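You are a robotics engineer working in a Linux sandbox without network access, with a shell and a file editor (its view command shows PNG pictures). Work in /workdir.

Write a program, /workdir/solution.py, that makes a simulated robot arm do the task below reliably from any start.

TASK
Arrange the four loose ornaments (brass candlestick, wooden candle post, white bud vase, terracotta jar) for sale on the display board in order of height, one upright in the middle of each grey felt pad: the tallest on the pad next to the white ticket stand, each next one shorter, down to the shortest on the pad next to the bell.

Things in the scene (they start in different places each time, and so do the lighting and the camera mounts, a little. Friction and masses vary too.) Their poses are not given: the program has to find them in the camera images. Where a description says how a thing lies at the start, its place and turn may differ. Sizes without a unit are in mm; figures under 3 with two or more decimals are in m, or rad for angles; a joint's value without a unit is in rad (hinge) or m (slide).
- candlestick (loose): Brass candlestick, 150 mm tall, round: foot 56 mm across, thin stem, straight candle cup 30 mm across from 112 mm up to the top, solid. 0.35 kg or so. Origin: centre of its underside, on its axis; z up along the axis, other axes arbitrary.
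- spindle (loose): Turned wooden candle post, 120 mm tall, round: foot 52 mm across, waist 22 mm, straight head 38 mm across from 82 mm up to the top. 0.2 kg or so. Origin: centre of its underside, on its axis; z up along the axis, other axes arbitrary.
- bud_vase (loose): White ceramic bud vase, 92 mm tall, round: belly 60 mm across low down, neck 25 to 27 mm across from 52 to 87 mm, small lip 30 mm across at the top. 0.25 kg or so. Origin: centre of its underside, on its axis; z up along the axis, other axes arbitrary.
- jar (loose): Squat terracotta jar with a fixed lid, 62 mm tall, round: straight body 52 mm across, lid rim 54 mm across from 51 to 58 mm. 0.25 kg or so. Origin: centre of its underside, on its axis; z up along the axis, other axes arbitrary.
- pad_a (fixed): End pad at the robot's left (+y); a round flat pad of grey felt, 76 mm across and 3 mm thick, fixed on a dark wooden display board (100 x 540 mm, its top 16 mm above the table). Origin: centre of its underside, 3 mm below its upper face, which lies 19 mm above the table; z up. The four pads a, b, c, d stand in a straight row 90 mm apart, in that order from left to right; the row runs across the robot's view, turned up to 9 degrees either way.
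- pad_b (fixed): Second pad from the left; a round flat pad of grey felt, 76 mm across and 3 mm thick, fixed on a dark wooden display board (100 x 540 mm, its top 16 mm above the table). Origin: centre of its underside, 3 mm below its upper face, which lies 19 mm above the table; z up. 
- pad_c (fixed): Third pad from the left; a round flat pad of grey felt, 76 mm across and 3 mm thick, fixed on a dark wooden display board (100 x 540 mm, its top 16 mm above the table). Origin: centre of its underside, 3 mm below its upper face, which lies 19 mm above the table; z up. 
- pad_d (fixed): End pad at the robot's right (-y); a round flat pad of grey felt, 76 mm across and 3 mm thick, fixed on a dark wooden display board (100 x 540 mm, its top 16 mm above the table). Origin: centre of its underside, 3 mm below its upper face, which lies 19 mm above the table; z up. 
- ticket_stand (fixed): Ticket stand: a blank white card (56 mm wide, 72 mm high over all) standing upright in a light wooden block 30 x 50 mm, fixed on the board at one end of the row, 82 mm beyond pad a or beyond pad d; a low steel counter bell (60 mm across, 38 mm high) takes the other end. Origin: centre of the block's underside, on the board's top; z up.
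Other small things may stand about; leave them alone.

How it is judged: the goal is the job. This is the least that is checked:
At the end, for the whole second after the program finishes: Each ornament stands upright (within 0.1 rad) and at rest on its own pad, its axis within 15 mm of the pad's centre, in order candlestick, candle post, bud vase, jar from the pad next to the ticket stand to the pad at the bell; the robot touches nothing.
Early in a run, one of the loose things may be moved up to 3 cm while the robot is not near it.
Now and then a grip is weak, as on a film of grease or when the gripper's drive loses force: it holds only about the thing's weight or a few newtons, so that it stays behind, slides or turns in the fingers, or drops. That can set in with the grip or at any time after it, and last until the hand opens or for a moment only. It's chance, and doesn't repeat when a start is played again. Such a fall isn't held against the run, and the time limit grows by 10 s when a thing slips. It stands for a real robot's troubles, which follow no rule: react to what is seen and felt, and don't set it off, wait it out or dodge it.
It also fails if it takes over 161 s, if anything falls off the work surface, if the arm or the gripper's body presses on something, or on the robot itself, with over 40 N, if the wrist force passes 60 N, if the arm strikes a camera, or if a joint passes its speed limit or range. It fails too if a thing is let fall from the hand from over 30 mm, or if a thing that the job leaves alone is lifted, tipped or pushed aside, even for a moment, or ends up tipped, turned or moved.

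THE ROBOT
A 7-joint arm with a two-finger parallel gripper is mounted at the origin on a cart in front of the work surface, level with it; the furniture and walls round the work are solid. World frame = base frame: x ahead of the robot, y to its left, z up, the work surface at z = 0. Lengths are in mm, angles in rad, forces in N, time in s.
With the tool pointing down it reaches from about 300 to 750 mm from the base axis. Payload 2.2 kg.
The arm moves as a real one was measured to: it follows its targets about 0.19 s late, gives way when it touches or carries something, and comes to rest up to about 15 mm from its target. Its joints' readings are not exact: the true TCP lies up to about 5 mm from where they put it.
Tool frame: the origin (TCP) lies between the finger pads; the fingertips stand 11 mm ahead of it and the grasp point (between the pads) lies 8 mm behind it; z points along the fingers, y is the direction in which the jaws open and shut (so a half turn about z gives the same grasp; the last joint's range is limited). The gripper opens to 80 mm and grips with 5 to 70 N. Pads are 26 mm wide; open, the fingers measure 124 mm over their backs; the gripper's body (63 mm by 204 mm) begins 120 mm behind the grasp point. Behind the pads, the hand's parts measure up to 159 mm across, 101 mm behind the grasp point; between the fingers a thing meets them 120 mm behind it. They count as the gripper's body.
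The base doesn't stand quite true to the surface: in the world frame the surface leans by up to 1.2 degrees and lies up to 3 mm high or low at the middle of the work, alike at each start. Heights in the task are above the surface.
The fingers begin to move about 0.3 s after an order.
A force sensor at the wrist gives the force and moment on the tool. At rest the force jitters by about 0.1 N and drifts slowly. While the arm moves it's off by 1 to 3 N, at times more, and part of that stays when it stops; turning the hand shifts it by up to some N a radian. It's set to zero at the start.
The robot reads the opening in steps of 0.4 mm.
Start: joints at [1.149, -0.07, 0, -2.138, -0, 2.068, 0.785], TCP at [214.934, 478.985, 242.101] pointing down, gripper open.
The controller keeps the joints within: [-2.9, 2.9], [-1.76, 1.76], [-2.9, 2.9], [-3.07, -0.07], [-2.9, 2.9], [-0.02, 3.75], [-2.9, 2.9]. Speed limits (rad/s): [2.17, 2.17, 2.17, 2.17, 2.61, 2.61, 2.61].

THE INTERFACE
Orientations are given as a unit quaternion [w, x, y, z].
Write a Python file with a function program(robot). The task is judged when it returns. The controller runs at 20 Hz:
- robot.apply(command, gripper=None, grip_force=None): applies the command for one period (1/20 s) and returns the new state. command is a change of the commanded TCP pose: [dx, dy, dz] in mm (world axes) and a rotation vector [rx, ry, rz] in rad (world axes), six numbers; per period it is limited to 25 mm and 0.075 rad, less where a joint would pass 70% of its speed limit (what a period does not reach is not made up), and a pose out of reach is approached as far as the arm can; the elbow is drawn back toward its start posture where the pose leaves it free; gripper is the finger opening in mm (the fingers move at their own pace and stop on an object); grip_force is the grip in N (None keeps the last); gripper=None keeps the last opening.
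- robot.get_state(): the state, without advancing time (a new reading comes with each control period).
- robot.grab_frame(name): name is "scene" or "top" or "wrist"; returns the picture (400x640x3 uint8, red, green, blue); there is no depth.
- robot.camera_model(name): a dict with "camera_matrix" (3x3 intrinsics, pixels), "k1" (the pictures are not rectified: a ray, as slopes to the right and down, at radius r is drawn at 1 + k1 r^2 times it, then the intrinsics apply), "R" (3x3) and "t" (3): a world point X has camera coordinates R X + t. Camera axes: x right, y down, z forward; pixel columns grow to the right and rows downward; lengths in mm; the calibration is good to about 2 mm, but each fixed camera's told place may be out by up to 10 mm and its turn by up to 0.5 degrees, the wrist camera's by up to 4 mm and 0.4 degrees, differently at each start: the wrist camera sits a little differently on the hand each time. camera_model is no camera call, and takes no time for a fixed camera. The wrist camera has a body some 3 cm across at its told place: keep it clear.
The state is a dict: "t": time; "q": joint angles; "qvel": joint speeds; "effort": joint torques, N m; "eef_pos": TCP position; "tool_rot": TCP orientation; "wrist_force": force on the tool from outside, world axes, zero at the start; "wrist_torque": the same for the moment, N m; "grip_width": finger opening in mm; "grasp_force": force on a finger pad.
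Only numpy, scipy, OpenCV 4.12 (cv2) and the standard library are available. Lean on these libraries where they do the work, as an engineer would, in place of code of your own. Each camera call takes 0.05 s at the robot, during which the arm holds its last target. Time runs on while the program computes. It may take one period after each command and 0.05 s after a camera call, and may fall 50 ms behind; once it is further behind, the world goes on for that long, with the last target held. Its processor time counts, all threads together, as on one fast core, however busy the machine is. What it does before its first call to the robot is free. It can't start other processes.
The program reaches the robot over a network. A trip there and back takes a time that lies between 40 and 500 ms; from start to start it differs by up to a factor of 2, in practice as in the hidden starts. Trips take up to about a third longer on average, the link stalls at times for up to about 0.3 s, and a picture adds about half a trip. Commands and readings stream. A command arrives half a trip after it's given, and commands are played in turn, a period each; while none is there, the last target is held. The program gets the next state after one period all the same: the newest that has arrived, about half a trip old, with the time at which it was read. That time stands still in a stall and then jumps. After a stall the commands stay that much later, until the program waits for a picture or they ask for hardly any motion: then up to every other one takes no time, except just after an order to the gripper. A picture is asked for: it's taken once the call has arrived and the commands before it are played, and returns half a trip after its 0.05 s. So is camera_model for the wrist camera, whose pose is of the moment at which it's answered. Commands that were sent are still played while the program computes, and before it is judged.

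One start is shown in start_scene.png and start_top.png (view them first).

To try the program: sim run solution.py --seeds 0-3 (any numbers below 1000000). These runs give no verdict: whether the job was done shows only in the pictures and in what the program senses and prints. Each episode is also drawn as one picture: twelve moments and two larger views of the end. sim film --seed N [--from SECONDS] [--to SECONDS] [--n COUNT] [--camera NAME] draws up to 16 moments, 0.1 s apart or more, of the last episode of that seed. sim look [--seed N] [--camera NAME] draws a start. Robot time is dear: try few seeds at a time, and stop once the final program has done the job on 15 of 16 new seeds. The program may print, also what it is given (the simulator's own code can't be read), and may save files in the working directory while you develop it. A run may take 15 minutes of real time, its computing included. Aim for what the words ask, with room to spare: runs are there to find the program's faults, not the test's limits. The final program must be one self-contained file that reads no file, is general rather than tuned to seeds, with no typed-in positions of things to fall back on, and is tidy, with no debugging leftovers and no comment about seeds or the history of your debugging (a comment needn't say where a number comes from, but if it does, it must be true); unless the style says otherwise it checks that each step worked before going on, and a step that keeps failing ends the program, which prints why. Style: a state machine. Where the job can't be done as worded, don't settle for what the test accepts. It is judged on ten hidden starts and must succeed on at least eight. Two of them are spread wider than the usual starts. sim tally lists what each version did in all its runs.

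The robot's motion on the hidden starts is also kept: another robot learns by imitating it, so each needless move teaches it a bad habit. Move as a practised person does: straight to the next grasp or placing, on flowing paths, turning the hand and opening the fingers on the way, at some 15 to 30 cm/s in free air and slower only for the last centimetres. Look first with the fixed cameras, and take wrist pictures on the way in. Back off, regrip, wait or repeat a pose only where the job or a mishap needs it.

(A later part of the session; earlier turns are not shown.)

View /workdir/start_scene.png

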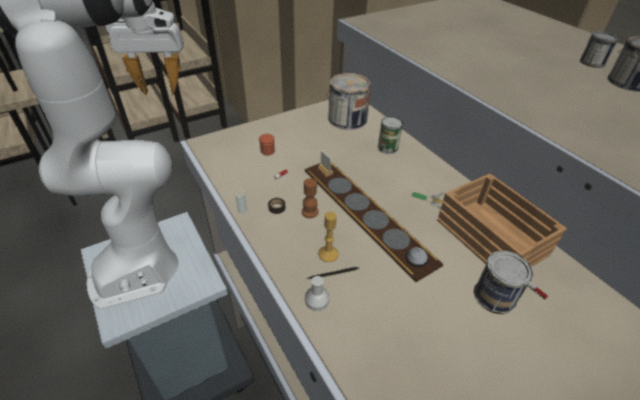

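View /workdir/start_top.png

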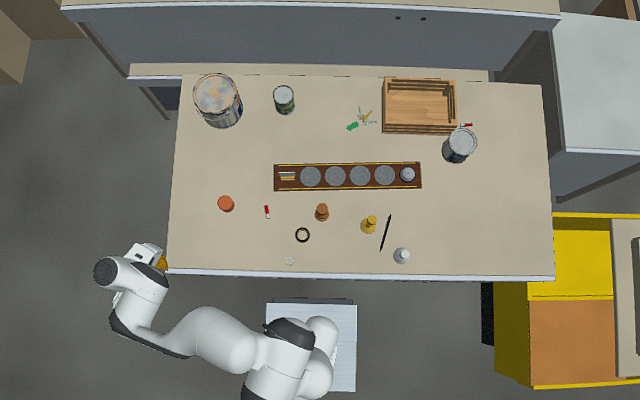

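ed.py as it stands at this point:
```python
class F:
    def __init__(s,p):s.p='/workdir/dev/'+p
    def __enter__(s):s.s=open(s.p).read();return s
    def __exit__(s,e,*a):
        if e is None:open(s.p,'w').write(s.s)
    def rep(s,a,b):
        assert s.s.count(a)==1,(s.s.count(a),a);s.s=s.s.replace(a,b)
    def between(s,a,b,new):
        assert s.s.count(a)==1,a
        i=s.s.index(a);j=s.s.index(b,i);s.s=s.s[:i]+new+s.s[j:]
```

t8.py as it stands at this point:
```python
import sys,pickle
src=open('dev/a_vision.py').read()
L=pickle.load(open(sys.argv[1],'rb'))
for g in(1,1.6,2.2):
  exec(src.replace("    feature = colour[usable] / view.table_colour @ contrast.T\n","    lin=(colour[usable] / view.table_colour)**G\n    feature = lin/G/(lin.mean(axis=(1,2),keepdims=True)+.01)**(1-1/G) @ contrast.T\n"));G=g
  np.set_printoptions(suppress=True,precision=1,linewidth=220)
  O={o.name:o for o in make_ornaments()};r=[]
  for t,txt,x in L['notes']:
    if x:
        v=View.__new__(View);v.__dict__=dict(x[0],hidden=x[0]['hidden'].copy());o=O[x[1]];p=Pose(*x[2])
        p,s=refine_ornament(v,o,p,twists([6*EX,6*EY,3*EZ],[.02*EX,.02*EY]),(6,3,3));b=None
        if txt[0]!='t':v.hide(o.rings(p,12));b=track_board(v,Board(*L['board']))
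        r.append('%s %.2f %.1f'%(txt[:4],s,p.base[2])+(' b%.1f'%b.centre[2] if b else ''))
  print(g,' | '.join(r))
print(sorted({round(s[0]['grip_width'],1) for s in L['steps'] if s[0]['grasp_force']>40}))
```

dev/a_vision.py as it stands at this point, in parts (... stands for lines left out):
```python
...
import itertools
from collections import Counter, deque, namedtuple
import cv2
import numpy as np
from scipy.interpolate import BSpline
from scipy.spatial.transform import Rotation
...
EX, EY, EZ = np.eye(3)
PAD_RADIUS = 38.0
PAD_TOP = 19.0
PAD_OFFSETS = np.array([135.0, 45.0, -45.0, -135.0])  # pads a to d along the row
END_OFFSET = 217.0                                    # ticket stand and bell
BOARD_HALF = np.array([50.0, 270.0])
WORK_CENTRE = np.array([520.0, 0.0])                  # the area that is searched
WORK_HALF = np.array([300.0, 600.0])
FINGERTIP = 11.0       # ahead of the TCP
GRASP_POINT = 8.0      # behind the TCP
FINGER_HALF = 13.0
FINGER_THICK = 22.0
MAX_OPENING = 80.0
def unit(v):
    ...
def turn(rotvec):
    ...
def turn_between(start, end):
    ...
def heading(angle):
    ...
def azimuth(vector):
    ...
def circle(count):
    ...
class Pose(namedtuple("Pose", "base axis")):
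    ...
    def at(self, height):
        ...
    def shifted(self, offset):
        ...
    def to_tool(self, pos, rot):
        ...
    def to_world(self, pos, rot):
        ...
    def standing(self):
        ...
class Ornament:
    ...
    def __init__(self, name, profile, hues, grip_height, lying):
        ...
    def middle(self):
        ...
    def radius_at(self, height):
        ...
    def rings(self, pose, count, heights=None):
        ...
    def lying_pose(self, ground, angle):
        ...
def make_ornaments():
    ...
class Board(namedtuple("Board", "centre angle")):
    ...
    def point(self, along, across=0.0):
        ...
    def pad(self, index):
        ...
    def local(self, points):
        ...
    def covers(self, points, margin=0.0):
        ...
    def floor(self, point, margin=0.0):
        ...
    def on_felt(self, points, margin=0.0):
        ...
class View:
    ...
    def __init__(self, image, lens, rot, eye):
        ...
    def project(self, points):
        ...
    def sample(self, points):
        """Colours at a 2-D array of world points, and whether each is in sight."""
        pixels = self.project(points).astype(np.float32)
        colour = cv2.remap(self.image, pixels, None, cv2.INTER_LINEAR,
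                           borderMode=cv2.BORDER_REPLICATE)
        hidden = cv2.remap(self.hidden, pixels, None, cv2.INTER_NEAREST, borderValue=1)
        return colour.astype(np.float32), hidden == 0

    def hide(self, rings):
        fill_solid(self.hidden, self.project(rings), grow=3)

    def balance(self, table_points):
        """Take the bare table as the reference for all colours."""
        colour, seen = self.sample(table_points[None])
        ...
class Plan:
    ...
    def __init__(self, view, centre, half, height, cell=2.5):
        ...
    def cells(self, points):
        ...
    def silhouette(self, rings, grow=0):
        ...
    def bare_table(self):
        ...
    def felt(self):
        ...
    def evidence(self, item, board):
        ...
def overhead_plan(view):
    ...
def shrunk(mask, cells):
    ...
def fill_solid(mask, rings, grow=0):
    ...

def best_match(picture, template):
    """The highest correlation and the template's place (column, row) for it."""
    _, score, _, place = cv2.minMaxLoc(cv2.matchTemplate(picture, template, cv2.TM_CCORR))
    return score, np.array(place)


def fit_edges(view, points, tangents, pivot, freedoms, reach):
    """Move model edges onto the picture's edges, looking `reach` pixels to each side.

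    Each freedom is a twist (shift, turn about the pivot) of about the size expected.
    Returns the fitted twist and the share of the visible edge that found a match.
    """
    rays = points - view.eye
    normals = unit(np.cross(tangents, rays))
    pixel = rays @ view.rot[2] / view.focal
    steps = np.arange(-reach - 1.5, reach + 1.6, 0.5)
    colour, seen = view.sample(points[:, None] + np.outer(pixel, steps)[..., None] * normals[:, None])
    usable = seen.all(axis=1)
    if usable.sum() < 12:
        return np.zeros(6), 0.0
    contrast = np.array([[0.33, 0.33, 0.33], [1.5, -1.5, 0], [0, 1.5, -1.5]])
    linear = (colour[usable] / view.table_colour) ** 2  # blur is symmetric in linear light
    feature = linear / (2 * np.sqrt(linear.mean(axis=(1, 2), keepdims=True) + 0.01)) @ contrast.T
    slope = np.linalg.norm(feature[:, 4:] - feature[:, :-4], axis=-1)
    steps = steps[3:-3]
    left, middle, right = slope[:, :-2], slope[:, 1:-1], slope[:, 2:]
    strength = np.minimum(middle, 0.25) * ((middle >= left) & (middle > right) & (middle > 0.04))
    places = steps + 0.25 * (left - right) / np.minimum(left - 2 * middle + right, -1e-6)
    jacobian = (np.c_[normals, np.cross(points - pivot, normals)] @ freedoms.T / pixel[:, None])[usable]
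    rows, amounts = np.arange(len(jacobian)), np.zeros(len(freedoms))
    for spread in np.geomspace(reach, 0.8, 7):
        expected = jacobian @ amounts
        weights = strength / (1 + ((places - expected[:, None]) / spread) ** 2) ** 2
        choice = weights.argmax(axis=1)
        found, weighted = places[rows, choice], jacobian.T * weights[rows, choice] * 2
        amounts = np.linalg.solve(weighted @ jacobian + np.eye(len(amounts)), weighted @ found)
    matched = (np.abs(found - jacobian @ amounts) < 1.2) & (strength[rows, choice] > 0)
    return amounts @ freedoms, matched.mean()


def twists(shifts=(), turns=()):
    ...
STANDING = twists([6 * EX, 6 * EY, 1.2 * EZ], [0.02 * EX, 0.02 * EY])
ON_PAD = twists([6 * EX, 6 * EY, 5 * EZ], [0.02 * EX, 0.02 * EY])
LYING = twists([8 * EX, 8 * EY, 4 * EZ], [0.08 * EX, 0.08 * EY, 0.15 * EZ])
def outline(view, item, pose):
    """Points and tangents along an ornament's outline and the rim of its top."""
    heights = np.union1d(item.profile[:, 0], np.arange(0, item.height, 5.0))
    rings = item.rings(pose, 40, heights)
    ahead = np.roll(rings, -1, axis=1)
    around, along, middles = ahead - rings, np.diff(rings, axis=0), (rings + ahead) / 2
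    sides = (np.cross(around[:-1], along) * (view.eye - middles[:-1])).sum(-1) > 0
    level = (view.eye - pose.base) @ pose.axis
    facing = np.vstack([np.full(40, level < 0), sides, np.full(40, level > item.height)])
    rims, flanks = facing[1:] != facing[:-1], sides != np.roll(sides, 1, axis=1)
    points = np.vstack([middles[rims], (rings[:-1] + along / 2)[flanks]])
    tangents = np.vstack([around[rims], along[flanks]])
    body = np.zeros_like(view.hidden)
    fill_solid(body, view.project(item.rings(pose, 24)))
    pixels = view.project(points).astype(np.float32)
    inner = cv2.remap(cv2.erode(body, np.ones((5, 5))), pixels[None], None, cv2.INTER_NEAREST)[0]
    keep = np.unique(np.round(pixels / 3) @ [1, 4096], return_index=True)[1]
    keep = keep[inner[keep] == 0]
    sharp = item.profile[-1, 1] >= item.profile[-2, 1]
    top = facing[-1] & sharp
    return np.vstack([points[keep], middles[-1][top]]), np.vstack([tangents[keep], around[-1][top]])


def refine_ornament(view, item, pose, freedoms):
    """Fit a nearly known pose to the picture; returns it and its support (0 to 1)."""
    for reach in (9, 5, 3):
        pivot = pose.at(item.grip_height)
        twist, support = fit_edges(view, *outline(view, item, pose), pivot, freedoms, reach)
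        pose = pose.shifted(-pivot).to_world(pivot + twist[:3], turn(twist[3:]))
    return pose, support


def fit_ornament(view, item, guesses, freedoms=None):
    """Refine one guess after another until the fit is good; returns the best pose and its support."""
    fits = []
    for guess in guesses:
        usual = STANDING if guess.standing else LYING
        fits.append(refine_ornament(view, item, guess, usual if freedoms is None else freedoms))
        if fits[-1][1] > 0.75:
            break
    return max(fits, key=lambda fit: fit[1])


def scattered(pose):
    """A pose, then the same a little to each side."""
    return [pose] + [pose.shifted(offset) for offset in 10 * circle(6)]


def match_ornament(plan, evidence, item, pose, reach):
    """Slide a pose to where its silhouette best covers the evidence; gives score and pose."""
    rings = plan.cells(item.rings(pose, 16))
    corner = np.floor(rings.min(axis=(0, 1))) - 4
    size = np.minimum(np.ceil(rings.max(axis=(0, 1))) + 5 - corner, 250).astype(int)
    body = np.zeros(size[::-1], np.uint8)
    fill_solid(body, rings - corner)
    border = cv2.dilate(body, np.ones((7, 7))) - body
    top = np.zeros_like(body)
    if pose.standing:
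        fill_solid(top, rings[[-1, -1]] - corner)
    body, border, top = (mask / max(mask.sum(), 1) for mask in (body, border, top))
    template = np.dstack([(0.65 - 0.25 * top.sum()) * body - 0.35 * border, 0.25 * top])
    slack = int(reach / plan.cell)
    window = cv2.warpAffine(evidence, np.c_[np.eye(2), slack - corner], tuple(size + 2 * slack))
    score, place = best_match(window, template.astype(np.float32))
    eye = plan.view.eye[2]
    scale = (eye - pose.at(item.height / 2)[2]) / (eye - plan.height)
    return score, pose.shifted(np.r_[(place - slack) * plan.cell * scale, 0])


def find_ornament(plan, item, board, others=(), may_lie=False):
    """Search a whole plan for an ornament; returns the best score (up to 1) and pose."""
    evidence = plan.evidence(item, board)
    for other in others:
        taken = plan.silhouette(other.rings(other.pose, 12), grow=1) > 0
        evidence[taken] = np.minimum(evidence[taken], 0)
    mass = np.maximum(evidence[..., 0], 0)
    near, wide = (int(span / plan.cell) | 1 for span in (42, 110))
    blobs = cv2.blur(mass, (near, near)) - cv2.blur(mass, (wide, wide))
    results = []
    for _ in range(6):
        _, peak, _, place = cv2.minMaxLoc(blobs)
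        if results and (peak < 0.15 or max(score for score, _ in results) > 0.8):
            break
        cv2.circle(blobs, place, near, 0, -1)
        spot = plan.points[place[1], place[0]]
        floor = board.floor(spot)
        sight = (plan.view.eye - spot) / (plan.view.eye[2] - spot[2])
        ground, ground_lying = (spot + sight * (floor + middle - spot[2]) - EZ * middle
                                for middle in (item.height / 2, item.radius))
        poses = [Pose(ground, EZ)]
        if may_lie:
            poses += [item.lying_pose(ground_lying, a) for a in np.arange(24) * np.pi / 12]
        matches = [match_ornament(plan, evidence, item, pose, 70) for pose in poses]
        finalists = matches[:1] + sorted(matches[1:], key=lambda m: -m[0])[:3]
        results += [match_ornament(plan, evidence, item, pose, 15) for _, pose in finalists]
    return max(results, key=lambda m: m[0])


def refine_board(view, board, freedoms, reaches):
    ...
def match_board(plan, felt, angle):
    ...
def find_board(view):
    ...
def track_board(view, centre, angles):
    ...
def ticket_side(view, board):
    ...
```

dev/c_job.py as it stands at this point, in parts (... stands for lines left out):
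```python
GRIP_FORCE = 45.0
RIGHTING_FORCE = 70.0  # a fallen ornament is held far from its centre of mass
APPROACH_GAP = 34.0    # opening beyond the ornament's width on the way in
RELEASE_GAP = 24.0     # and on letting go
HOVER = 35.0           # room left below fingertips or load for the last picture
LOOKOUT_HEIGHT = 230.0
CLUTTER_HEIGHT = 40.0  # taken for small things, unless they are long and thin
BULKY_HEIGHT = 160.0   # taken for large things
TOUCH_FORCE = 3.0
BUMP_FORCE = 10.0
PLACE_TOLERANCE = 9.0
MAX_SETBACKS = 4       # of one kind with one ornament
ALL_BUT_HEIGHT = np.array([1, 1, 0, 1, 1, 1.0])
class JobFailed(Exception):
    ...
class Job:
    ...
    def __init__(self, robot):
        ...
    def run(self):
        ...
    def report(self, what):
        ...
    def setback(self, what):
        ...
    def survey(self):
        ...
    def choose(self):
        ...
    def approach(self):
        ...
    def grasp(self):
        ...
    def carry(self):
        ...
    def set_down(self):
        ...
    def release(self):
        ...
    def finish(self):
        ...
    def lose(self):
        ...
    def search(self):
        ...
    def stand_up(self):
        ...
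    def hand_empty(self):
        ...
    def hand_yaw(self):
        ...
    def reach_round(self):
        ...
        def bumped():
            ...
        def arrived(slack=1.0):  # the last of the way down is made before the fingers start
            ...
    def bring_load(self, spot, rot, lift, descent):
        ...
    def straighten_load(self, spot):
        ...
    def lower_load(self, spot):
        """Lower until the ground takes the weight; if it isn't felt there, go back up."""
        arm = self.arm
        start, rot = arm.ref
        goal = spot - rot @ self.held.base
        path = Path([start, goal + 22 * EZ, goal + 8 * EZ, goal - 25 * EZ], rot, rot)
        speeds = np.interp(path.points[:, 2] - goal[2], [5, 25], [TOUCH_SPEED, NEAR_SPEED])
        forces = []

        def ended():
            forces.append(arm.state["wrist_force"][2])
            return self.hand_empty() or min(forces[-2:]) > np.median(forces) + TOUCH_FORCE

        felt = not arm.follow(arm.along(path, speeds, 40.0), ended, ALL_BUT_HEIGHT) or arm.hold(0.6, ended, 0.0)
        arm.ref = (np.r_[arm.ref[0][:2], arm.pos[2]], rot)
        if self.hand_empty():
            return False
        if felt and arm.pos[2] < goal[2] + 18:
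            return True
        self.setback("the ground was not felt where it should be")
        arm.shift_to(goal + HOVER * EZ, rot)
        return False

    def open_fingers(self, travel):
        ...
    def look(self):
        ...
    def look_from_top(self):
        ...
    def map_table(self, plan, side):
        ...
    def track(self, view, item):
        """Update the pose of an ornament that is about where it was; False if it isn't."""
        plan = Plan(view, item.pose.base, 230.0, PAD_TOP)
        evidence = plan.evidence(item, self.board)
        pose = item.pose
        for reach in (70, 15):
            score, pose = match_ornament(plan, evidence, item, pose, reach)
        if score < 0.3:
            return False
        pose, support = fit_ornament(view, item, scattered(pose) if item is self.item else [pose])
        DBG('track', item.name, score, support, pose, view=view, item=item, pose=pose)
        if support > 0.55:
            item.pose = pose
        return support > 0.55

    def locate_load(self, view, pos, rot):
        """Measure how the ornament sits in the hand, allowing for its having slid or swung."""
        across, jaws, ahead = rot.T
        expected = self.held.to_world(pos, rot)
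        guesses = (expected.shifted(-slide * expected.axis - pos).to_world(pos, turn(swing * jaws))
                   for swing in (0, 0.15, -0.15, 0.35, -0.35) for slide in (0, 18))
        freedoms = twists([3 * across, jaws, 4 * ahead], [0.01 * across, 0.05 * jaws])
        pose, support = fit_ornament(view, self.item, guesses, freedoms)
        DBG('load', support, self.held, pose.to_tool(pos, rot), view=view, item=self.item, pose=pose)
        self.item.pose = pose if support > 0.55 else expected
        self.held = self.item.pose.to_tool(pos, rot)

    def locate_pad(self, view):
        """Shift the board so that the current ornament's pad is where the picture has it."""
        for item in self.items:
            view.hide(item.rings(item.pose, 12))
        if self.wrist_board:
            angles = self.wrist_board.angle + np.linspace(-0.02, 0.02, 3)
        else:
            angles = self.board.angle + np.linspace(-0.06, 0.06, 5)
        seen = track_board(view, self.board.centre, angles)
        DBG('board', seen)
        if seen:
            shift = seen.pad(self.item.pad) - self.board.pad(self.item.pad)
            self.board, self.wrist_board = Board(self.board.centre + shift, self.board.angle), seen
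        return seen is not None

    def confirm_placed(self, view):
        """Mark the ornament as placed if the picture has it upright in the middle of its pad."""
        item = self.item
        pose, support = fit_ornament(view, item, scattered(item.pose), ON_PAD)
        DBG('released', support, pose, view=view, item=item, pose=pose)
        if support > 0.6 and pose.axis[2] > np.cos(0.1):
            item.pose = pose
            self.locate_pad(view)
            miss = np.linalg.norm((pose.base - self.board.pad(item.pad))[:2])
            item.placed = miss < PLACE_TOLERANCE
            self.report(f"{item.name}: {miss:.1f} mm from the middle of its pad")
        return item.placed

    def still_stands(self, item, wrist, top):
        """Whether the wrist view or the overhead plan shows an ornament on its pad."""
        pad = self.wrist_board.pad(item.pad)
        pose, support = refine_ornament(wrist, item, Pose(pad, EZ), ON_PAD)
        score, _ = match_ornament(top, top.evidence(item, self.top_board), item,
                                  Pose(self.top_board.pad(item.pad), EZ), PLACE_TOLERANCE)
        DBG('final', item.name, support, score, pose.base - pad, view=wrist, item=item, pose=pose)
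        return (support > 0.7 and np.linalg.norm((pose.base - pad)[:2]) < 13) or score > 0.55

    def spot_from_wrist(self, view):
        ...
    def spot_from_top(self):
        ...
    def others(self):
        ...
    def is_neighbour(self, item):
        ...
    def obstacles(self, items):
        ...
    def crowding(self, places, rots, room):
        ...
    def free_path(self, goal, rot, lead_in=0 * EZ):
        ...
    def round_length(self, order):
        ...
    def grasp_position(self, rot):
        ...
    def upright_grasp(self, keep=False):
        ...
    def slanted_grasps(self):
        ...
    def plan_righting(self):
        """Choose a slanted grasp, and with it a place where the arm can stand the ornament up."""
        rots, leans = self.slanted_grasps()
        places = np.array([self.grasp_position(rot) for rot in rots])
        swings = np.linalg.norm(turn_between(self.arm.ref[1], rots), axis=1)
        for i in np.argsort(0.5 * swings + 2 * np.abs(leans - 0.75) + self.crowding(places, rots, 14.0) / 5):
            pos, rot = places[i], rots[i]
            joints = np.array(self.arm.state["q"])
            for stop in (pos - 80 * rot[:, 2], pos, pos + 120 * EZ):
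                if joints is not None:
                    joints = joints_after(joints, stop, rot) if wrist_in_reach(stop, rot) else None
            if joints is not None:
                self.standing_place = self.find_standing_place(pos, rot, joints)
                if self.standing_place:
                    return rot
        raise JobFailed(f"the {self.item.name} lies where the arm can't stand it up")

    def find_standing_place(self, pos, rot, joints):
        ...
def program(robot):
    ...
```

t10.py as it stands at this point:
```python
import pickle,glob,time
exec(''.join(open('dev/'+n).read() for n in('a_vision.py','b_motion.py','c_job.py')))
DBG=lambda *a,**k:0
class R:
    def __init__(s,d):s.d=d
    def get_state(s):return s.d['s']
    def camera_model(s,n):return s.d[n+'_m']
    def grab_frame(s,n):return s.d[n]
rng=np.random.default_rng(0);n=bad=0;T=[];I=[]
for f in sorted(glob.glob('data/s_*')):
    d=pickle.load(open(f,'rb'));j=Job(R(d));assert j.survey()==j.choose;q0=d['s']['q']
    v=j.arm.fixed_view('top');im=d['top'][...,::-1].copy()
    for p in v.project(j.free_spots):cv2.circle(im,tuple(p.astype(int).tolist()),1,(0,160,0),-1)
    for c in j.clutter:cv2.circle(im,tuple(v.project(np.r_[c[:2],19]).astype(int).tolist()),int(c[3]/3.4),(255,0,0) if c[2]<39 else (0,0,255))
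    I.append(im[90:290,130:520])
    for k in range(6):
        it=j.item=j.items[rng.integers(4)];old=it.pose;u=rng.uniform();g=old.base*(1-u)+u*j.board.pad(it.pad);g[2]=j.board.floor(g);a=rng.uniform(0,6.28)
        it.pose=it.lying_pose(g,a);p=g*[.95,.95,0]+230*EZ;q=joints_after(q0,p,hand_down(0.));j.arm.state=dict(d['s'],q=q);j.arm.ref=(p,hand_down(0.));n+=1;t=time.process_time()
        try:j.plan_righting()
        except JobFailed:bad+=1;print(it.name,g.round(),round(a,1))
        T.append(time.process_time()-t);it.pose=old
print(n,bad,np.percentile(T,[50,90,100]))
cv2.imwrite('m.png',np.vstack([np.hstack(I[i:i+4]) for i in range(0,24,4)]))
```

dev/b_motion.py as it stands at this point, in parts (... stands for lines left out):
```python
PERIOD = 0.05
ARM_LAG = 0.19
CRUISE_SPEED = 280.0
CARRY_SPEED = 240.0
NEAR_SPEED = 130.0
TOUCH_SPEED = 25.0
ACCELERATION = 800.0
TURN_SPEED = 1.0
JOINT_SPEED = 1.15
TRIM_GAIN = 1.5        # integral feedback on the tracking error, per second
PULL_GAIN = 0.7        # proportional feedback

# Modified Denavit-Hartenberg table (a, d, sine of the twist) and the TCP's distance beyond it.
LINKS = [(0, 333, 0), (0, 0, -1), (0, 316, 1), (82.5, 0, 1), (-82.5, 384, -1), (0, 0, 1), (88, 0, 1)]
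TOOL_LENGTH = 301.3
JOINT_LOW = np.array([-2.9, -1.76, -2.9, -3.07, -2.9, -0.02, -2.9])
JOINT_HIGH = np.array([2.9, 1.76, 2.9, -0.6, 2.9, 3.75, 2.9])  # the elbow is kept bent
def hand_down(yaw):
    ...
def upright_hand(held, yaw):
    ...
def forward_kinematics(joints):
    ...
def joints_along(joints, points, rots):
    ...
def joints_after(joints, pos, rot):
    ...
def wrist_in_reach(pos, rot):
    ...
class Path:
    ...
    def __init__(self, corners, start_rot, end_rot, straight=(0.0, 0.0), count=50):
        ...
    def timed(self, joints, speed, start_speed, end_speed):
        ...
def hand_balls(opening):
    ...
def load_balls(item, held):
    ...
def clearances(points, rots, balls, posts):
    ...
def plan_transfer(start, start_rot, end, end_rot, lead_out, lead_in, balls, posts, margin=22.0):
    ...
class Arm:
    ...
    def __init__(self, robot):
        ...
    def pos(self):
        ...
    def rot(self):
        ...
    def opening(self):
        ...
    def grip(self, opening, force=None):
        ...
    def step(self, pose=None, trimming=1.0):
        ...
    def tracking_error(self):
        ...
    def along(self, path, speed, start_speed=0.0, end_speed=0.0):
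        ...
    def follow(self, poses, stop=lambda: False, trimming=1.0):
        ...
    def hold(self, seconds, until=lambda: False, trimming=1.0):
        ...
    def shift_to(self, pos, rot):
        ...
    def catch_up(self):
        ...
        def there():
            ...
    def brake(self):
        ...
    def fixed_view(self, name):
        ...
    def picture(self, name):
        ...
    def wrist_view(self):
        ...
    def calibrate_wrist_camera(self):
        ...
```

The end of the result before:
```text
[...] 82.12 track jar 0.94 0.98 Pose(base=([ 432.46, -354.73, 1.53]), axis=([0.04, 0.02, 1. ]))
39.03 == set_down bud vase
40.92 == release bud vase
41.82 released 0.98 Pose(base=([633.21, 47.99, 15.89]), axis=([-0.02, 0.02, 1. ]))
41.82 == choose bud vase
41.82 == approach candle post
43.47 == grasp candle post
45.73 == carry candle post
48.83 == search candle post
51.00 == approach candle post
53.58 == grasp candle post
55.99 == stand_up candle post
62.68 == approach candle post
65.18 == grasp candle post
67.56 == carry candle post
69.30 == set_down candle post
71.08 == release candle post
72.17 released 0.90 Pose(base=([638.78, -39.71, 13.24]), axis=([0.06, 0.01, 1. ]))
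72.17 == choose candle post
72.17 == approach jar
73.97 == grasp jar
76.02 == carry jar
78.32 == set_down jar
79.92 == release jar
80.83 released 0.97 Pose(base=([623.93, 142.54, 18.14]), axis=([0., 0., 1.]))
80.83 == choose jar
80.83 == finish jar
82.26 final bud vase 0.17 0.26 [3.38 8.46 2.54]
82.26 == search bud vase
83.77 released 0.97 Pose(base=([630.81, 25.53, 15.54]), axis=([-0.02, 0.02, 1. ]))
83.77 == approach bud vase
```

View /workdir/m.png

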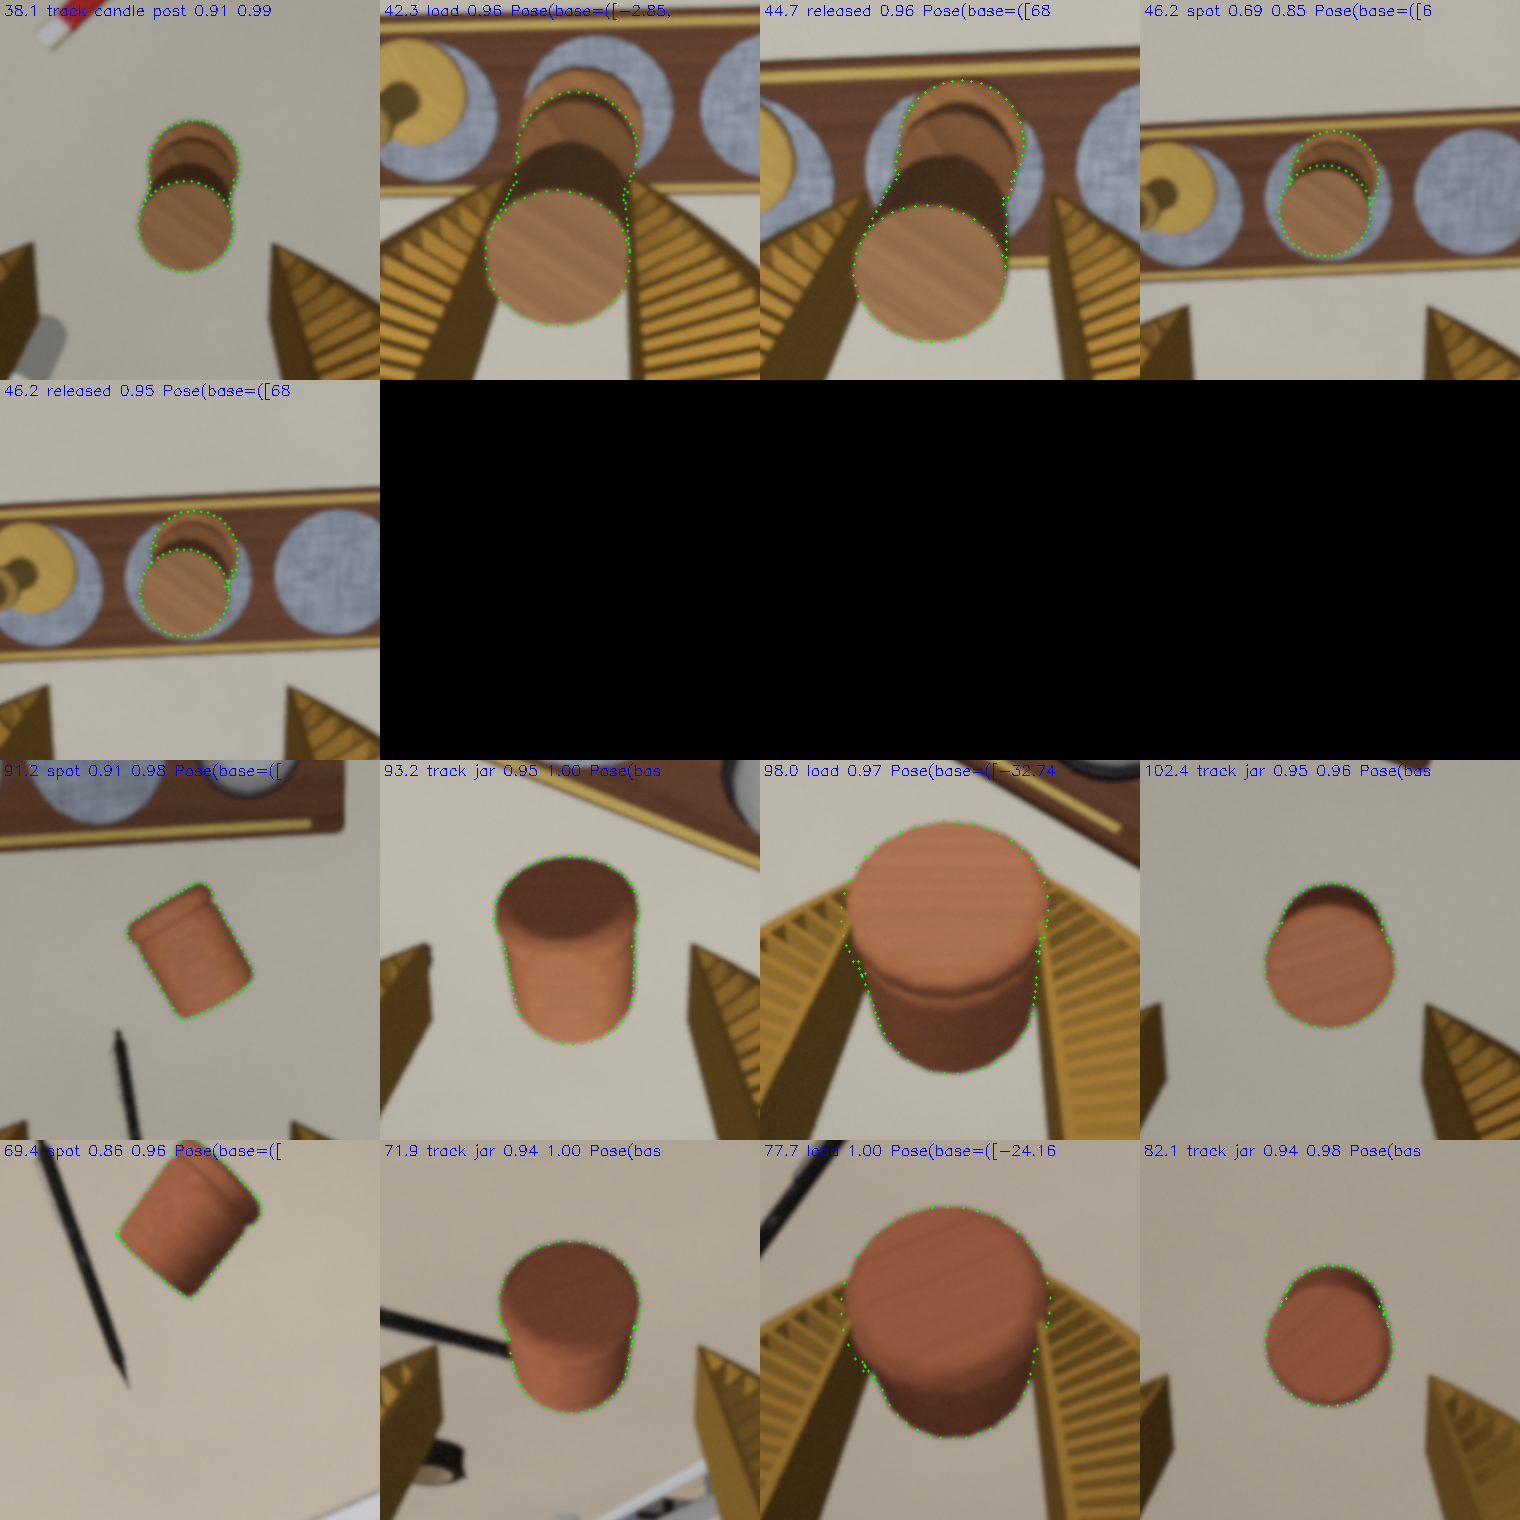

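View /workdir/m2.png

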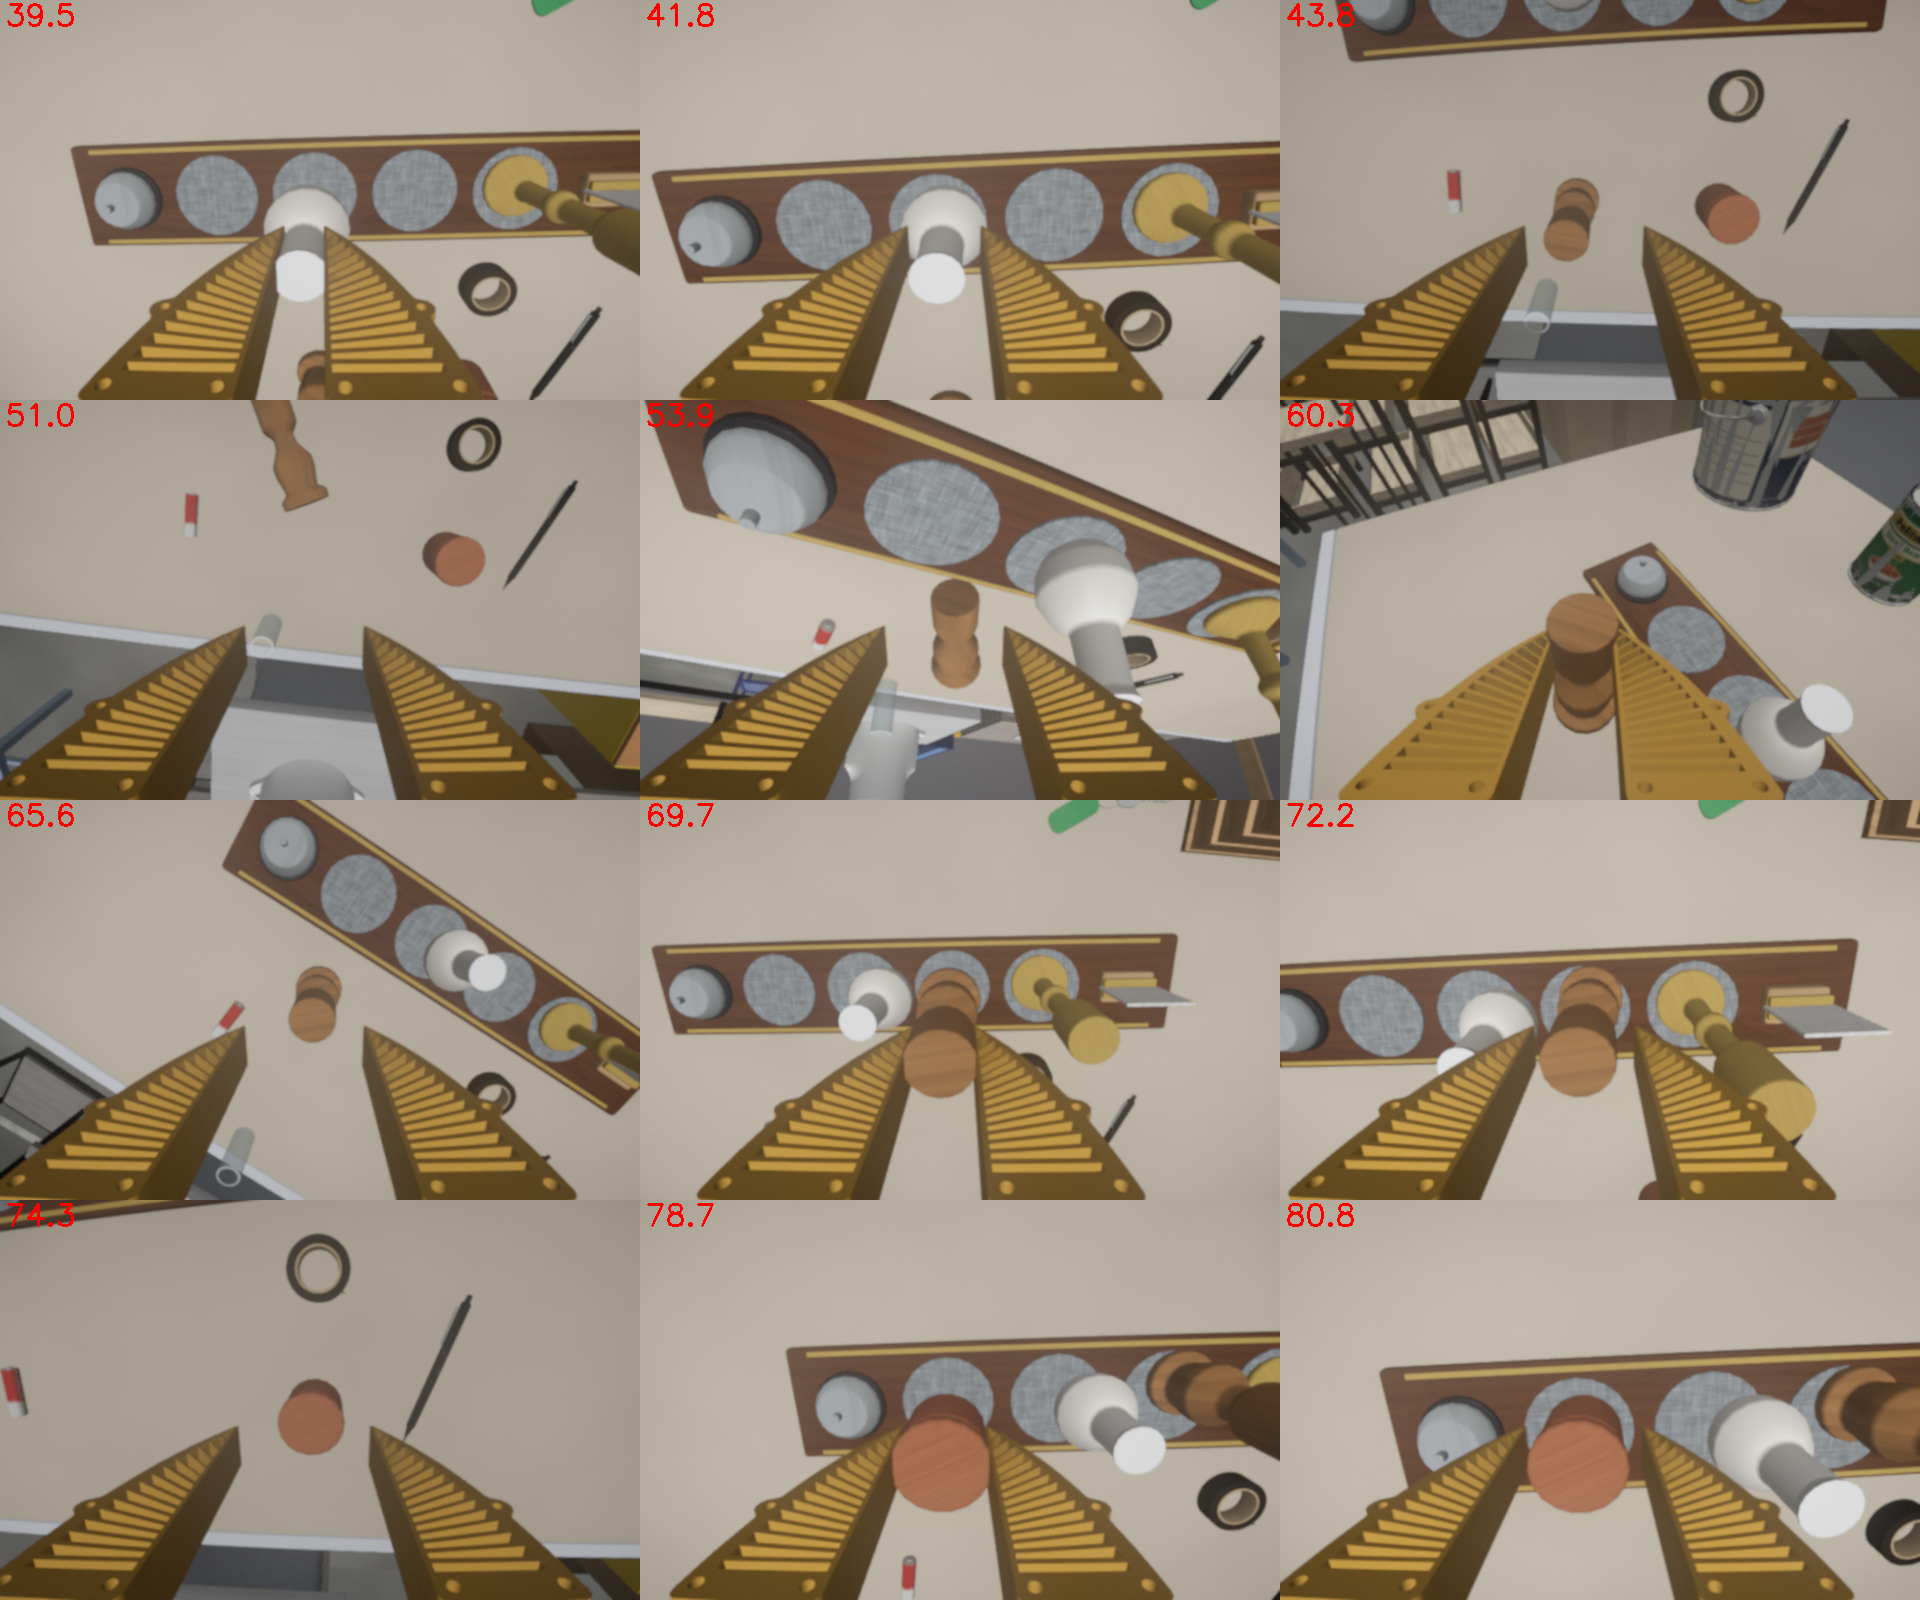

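```bash
cd /workdir; cp dev/a_vision.py old_vision.py; python3 - <<'E'
from ed import F
with F('a_vision.py') as f:
    f.rep("def fit_edges(view, points, tangents, pivot, freedoms, reach):","def fit_edges(view, points, tangents, pivot, freedoms, reach, warm_inside=False):")
    f.rep("    Returns the fitted twist","    With `warm_inside`, only edges that are redder to the left of their tangent count.\n    Returns the fitted twist")
    f.rep("unit(np.cross(tangents, rays))","unit(np.cross(rays, tangents))")
    f.rep("    places = steps +","    if warm_inside:\n        redness = linear[..., 0] - linear[..., 2]\n        strength *= redness[:, :-6] > redness[:, 6:]\n    places = steps +")
    f.rep("    tangents = np.vstack([around[rims], along[flanks]])\n","    tangents = np.vstack([np.where(facing[1:, :, None], around, -around)[rims],\n                          np.where(sides[..., None], -along, along)[flanks]])\n")
    f.rep("Points and tangents along an ornament's outline and the rim of its top.","Points and anticlockwise tangents along an ornament's outline and the rim of its top.")
    f.rep("def match_ornament(",'''def lid_foremost(view, jar, pose):
    """A fallen jar's outline is alike either way round: the groove's shading marks the lid."""
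    def groove(candidate):
        heights = np.arange(jar.height - 20, jar.height - 7)
        upward = unit(np.cross(np.cross(candidate.axis, view.eye - candidate.base), candidate.axis))
        spokes = turn(np.outer(np.linspace(-0.8, 0.8, 9), candidate.axis)) @ upward
        light = view.sample(candidate.at(heights[:, None, None]) + jar.radius * spokes)[0].mean(axis=(1, 2))
        return np.std(light - np.polyval(np.polyfit(heights, light, 1), heights))

    return max([pose, Pose(pose.at(jar.height), -pose.axis)], key=groove)


def match_ornament(''')
with F('c_job.py') as f:
    f.rep("        item.pose = pose\n        return True\n\n    def spot_from_top","        item.pose = lid_foremost(view, item, pose) if item.name == \"jar\" and not pose.standing else pose\n        return True\n\n    def spot_from_top")
    f.rep("        for i in np.argsort(0.5 * swings + 2 * np.abs(leans - 0.75) + self.crowding(places, rots, 14.0) / 5):\n","""        crowding = sum(self.crowding(places - back * rots[..., 2], rots, 25.0) for back in (15, 50, 85))
        for i in np.argsort(0.5 * swings + 2 * np.abs(leans - 0.75) + crowding):
""")
E
cat > t11.py <<'E'
import pickle,glob,re
N={};Od={};exec(open('dev/a_vision.py').read().replace("    return max([pose, Pose(","    print('groove',groove(pose),groove(Pose(pose.at(62),-pose.axis)))\n    return max([pose, Pose("),N);exec(open('old_vision.py').read(),Od)
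globals().update(N);np.set_printoptions(suppress=True,precision=2,linewidth=220);rng=np.random.default_rng(0);R={};Z=[]
for f in sorted(glob.glob('data/r_*')):
  L=pickle.load(open(f,'rb'));O={o.name:o for o in make_ornaments()}
  for i,(t,txt,x) in enumerate(L['notes']):
    if txt.startswith('== release') and L['notes'][i-1][1].startswith('board B'):
        s=min(L['steps'],key=lambda s:abs(s[0]['t']-t))[0];num=lambda s:[float(a) for a in re.findall(r'-?\d+\.\d*',s)]
        h=num(L['notes'][i-2][1])
        if h[-1]<-.98:Z.append((num(L['notes'][i-1][1])[2],s['eef_pos'][2]-h[-4],s['eef_pos'][1]))
    if not x:continue
    v=View.__new__(View);v.__dict__=x[0];o=O[x[1]];p=Pose(*x[2])
    if txt[:4]=='spot' and o.name=='jar' and not p.standing:lid_foremost(v,o,p)
    if txt[:4] in('load','rele','trac'):
        fr=ON_PAD if p.standing else LYING
        g=p.shifted(-p.at(o.height)).to_world(p.at(o.height)+rng.normal(0,1.5,3),turn(rng.normal(0,.035,3)))
        r=[]
        for M in(Od,N):
            q,s=M['refine_ornament'](v,o,g,fr);r+=[s,np.linalg.norm((q.base-p.base)[:2])]
        R.setdefault((txt[:4],o.name,bool(p.standing)),[]).append(r)
for k,r in sorted(R.items()):r=np.array(r);print(k,len(r),'old',np.percentile(r[:,0],[0,20,50]),(r[:,1]>4).sum(),'new',np.percentile(r[:,2],[0,20,50]),(r[:,3]>4).sum())
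Z=np.array(Z);print(Z.mean(0),Z.std(0),Z.min(0),Z.max(0),np.corrcoef(Z.T))
E
python3 t11.py
```

```text
groove 2.981815020941793 0.4700568358927464
groove 2.8638655443590384 0.4589350628872611
('load', 'bud vase', True) 20 old [0.81 0.88 0.93] 2 new [0.81 0.88 0.93] 2
('load', 'candle post', True) 20 old [0.62 0.78 0.95] 5 new [0.62 0.78 0.95] 5
('load', 'candlestick', True) 19 old [0.28 0.68 0.91] 3 new [0.28 0.68 0.91] 3
('load', 'jar', True) 15 old [0.89 0.96 1.  ] 0 new [0.89 0.96 1.  ] 0
('rele', 'bud vase', True) 14 old [0.64 0.79 0.94] 6 new [0.64 0.79 0.94] 6
('rele', 'candle post', True) 16 old [0.34 0.67 0.96] 5 new [0.34 0.67 0.96] 5
('rele', 'candlestick', True) 17 old [0.53 0.66 0.94] 5 new [0.53 0.66 0.94] 5
('rele', 'jar', True) 12 old [0.88 0.94 0.97] 0 new [0.88 0.94 0.97] 0
('trac', 'bud vase', False) 3 old [0.77 0.8  0.85] 0 new [0.77 0.8  0.85] 0
('trac', 'bud vase', True) 24 old [0.73 0.87 0.91] 4 new [0.73 0.87 0.91] 4
('trac', 'candle post', False) 7 old [0.46 0.83 0.85] 1 new [0.46 0.83 0.85] 1
('trac', 'candle post', True) 21 old [0.73 0.93 0.95] 2 new [0.73 0.93 0.95] 2
('trac', 'candlestick', False) 5 old [0.83 0.9  0.93] 1 new [0.83 0.9  0.93] 1
('trac', 'candlestick', True) 25 old [0.   0.96 0.98] 1 new [0.   0.96 0.98] 1
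('trac', 'jar', False) 2 old [0.97 0.98 0.98] 0 new [0.97 0.98 0.98] 0
('trac', 'jar', True) 21 old [0.89 0.93 0.96] 0 new [0.89 0.93 0.96] 0
[21.83 18.07 -1.1 ] [  3.28   2.19 113.44] [  14.58   13.48 -261.27] [ 28.44  27.24 215.36] [[ 1.   -0.04  0.5 ]
 [-0.04  1.   -0.26]
 [ 0.5  -0.26  1.  ]]
```

```bash
cd /workdir; python3 - <<'E'
from ed import F
with F('a_vision.py') as f:
    f.rep("pivot, freedoms, reach)\n        pose =","pivot, freedoms, reach,\n                                   warm_inside=item.hues is not None)\n        pose =")
    f.rep("    def hide(self",'''    def at_height(self, point, height):
        """The point at a given height on the line of sight through another."""
        return self.eye + (point - self.eye) * (self.eye[2] - height) / (self.eye[2] - point[2])

    def hide(self''')
    f.between("        sight = (plan.view.eye - spot)","        poses = [Pose(ground","""        ground, ground_lying = (plan.view.at_height(spot, floor + middle) - EZ * middle
                                for middle in (item.height / 2, item.radius))
""")
    f.rep("        if fits[-1][1] > 0.75:","        if fits[-1][1] > 0.8:")
with F('c_job.py') as f:
    f.rep("shift = seen.pad(self.item.pad) - self","shift = view.at_height(seen.pad(self.item.pad), PAD_TOP) - self")
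    f.rep("miss = np.linalg.norm((pose.base - self.board.pad(item.pad))[:2])","miss = np.linalg.norm(view.at_height(pose.base, PAD_TOP) - self.board.pad(item.pad))")
    f.rep("np.linalg.norm((pose.base - pad)[:2]) < 13","np.linalg.norm(wrist.at_height(pose.base, pad[2]) - pad) < 13")
    f.rep("[5, 25], [TOUCH","[6, 25], [TOUCH")
with F('b_motion.py') as f:
    f.rep("TRIM_GAIN = 1.5","TRIM_GAIN = 1.2")
E
python3 t11.py
```

```text
groove 2.981815020941793 0.4700568358927464
groove 2.8638655443590384 0.4589350628872611
('load', 'bud vase', True) 20 old [0.81 0.88 0.93] 2 new [0.81 0.88 0.93] 2
('load', 'candle post', True) 20 old [0.62 0.78 0.95] 5 new [0.58 0.73 0.94] 7
('load', 'candlestick', True) 19 old [0.28 0.68 0.91] 3 new [0.11 0.75 0.9 ] 2
('load', 'jar', True) 15 old [0.89 0.96 1.  ] 0 new [0.81 0.93 0.97] 0
('rele', 'bud vase', True) 14 old [0.64 0.79 0.94] 6 new [0.64 0.79 0.94] 6
('rele', 'candle post', True) 16 old [0.34 0.67 0.96] 5 new [0.16 0.91 0.95] 4
('rele', 'candlestick', True) 17 old [0.53 0.66 0.94] 5 new [0.88 0.92 0.93] 0
('rele', 'jar', True) 12 old [0.88 0.94 0.97] 0 new [0.88 0.92 0.97] 0
('trac', 'bud vase', False) 3 old [0.77 0.8  0.85] 0 new [0.77 0.8  0.85] 0
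('trac', 'bud vase', True) 24 old [0.73 0.87 0.91] 4 new [0.73 0.87 0.91] 4
('trac', 'candle post', False) 7 old [0.46 0.83 0.85] 1 new [0.34 0.59 0.74] 1
('trac', 'candle post', True) 21 old [0.73 0.93 0.95] 2 new [0.85 0.93 0.95] 0
('trac', 'candlestick', False) 5 old [0.83 0.9  0.93] 1 new [0.81 0.83 0.87] 0
('trac', 'candlestick', True) 25 old [0.   0.96 0.98] 1 new [0.   0.96 0.97] 1
('trac', 'jar', False) 2 old [0.97 0.98 0.98] 0 new [0.92 0.92 0.93] 0
('trac', 'jar', True) 21 old [0.89 0.93 0.96] 0 new [0.86 0.89 0.9 ] 0
[21.83 18.07 -1.1 ] [  3.28   2.19 113.44] [  14.58   13.48 -261.27] [ 28.44  27.24 215.36] [[ 1.   -0.04  0.5 ]
 [-0.04  1.   -0.26]
 [ 0.5  -0.26  1.  ]]
```

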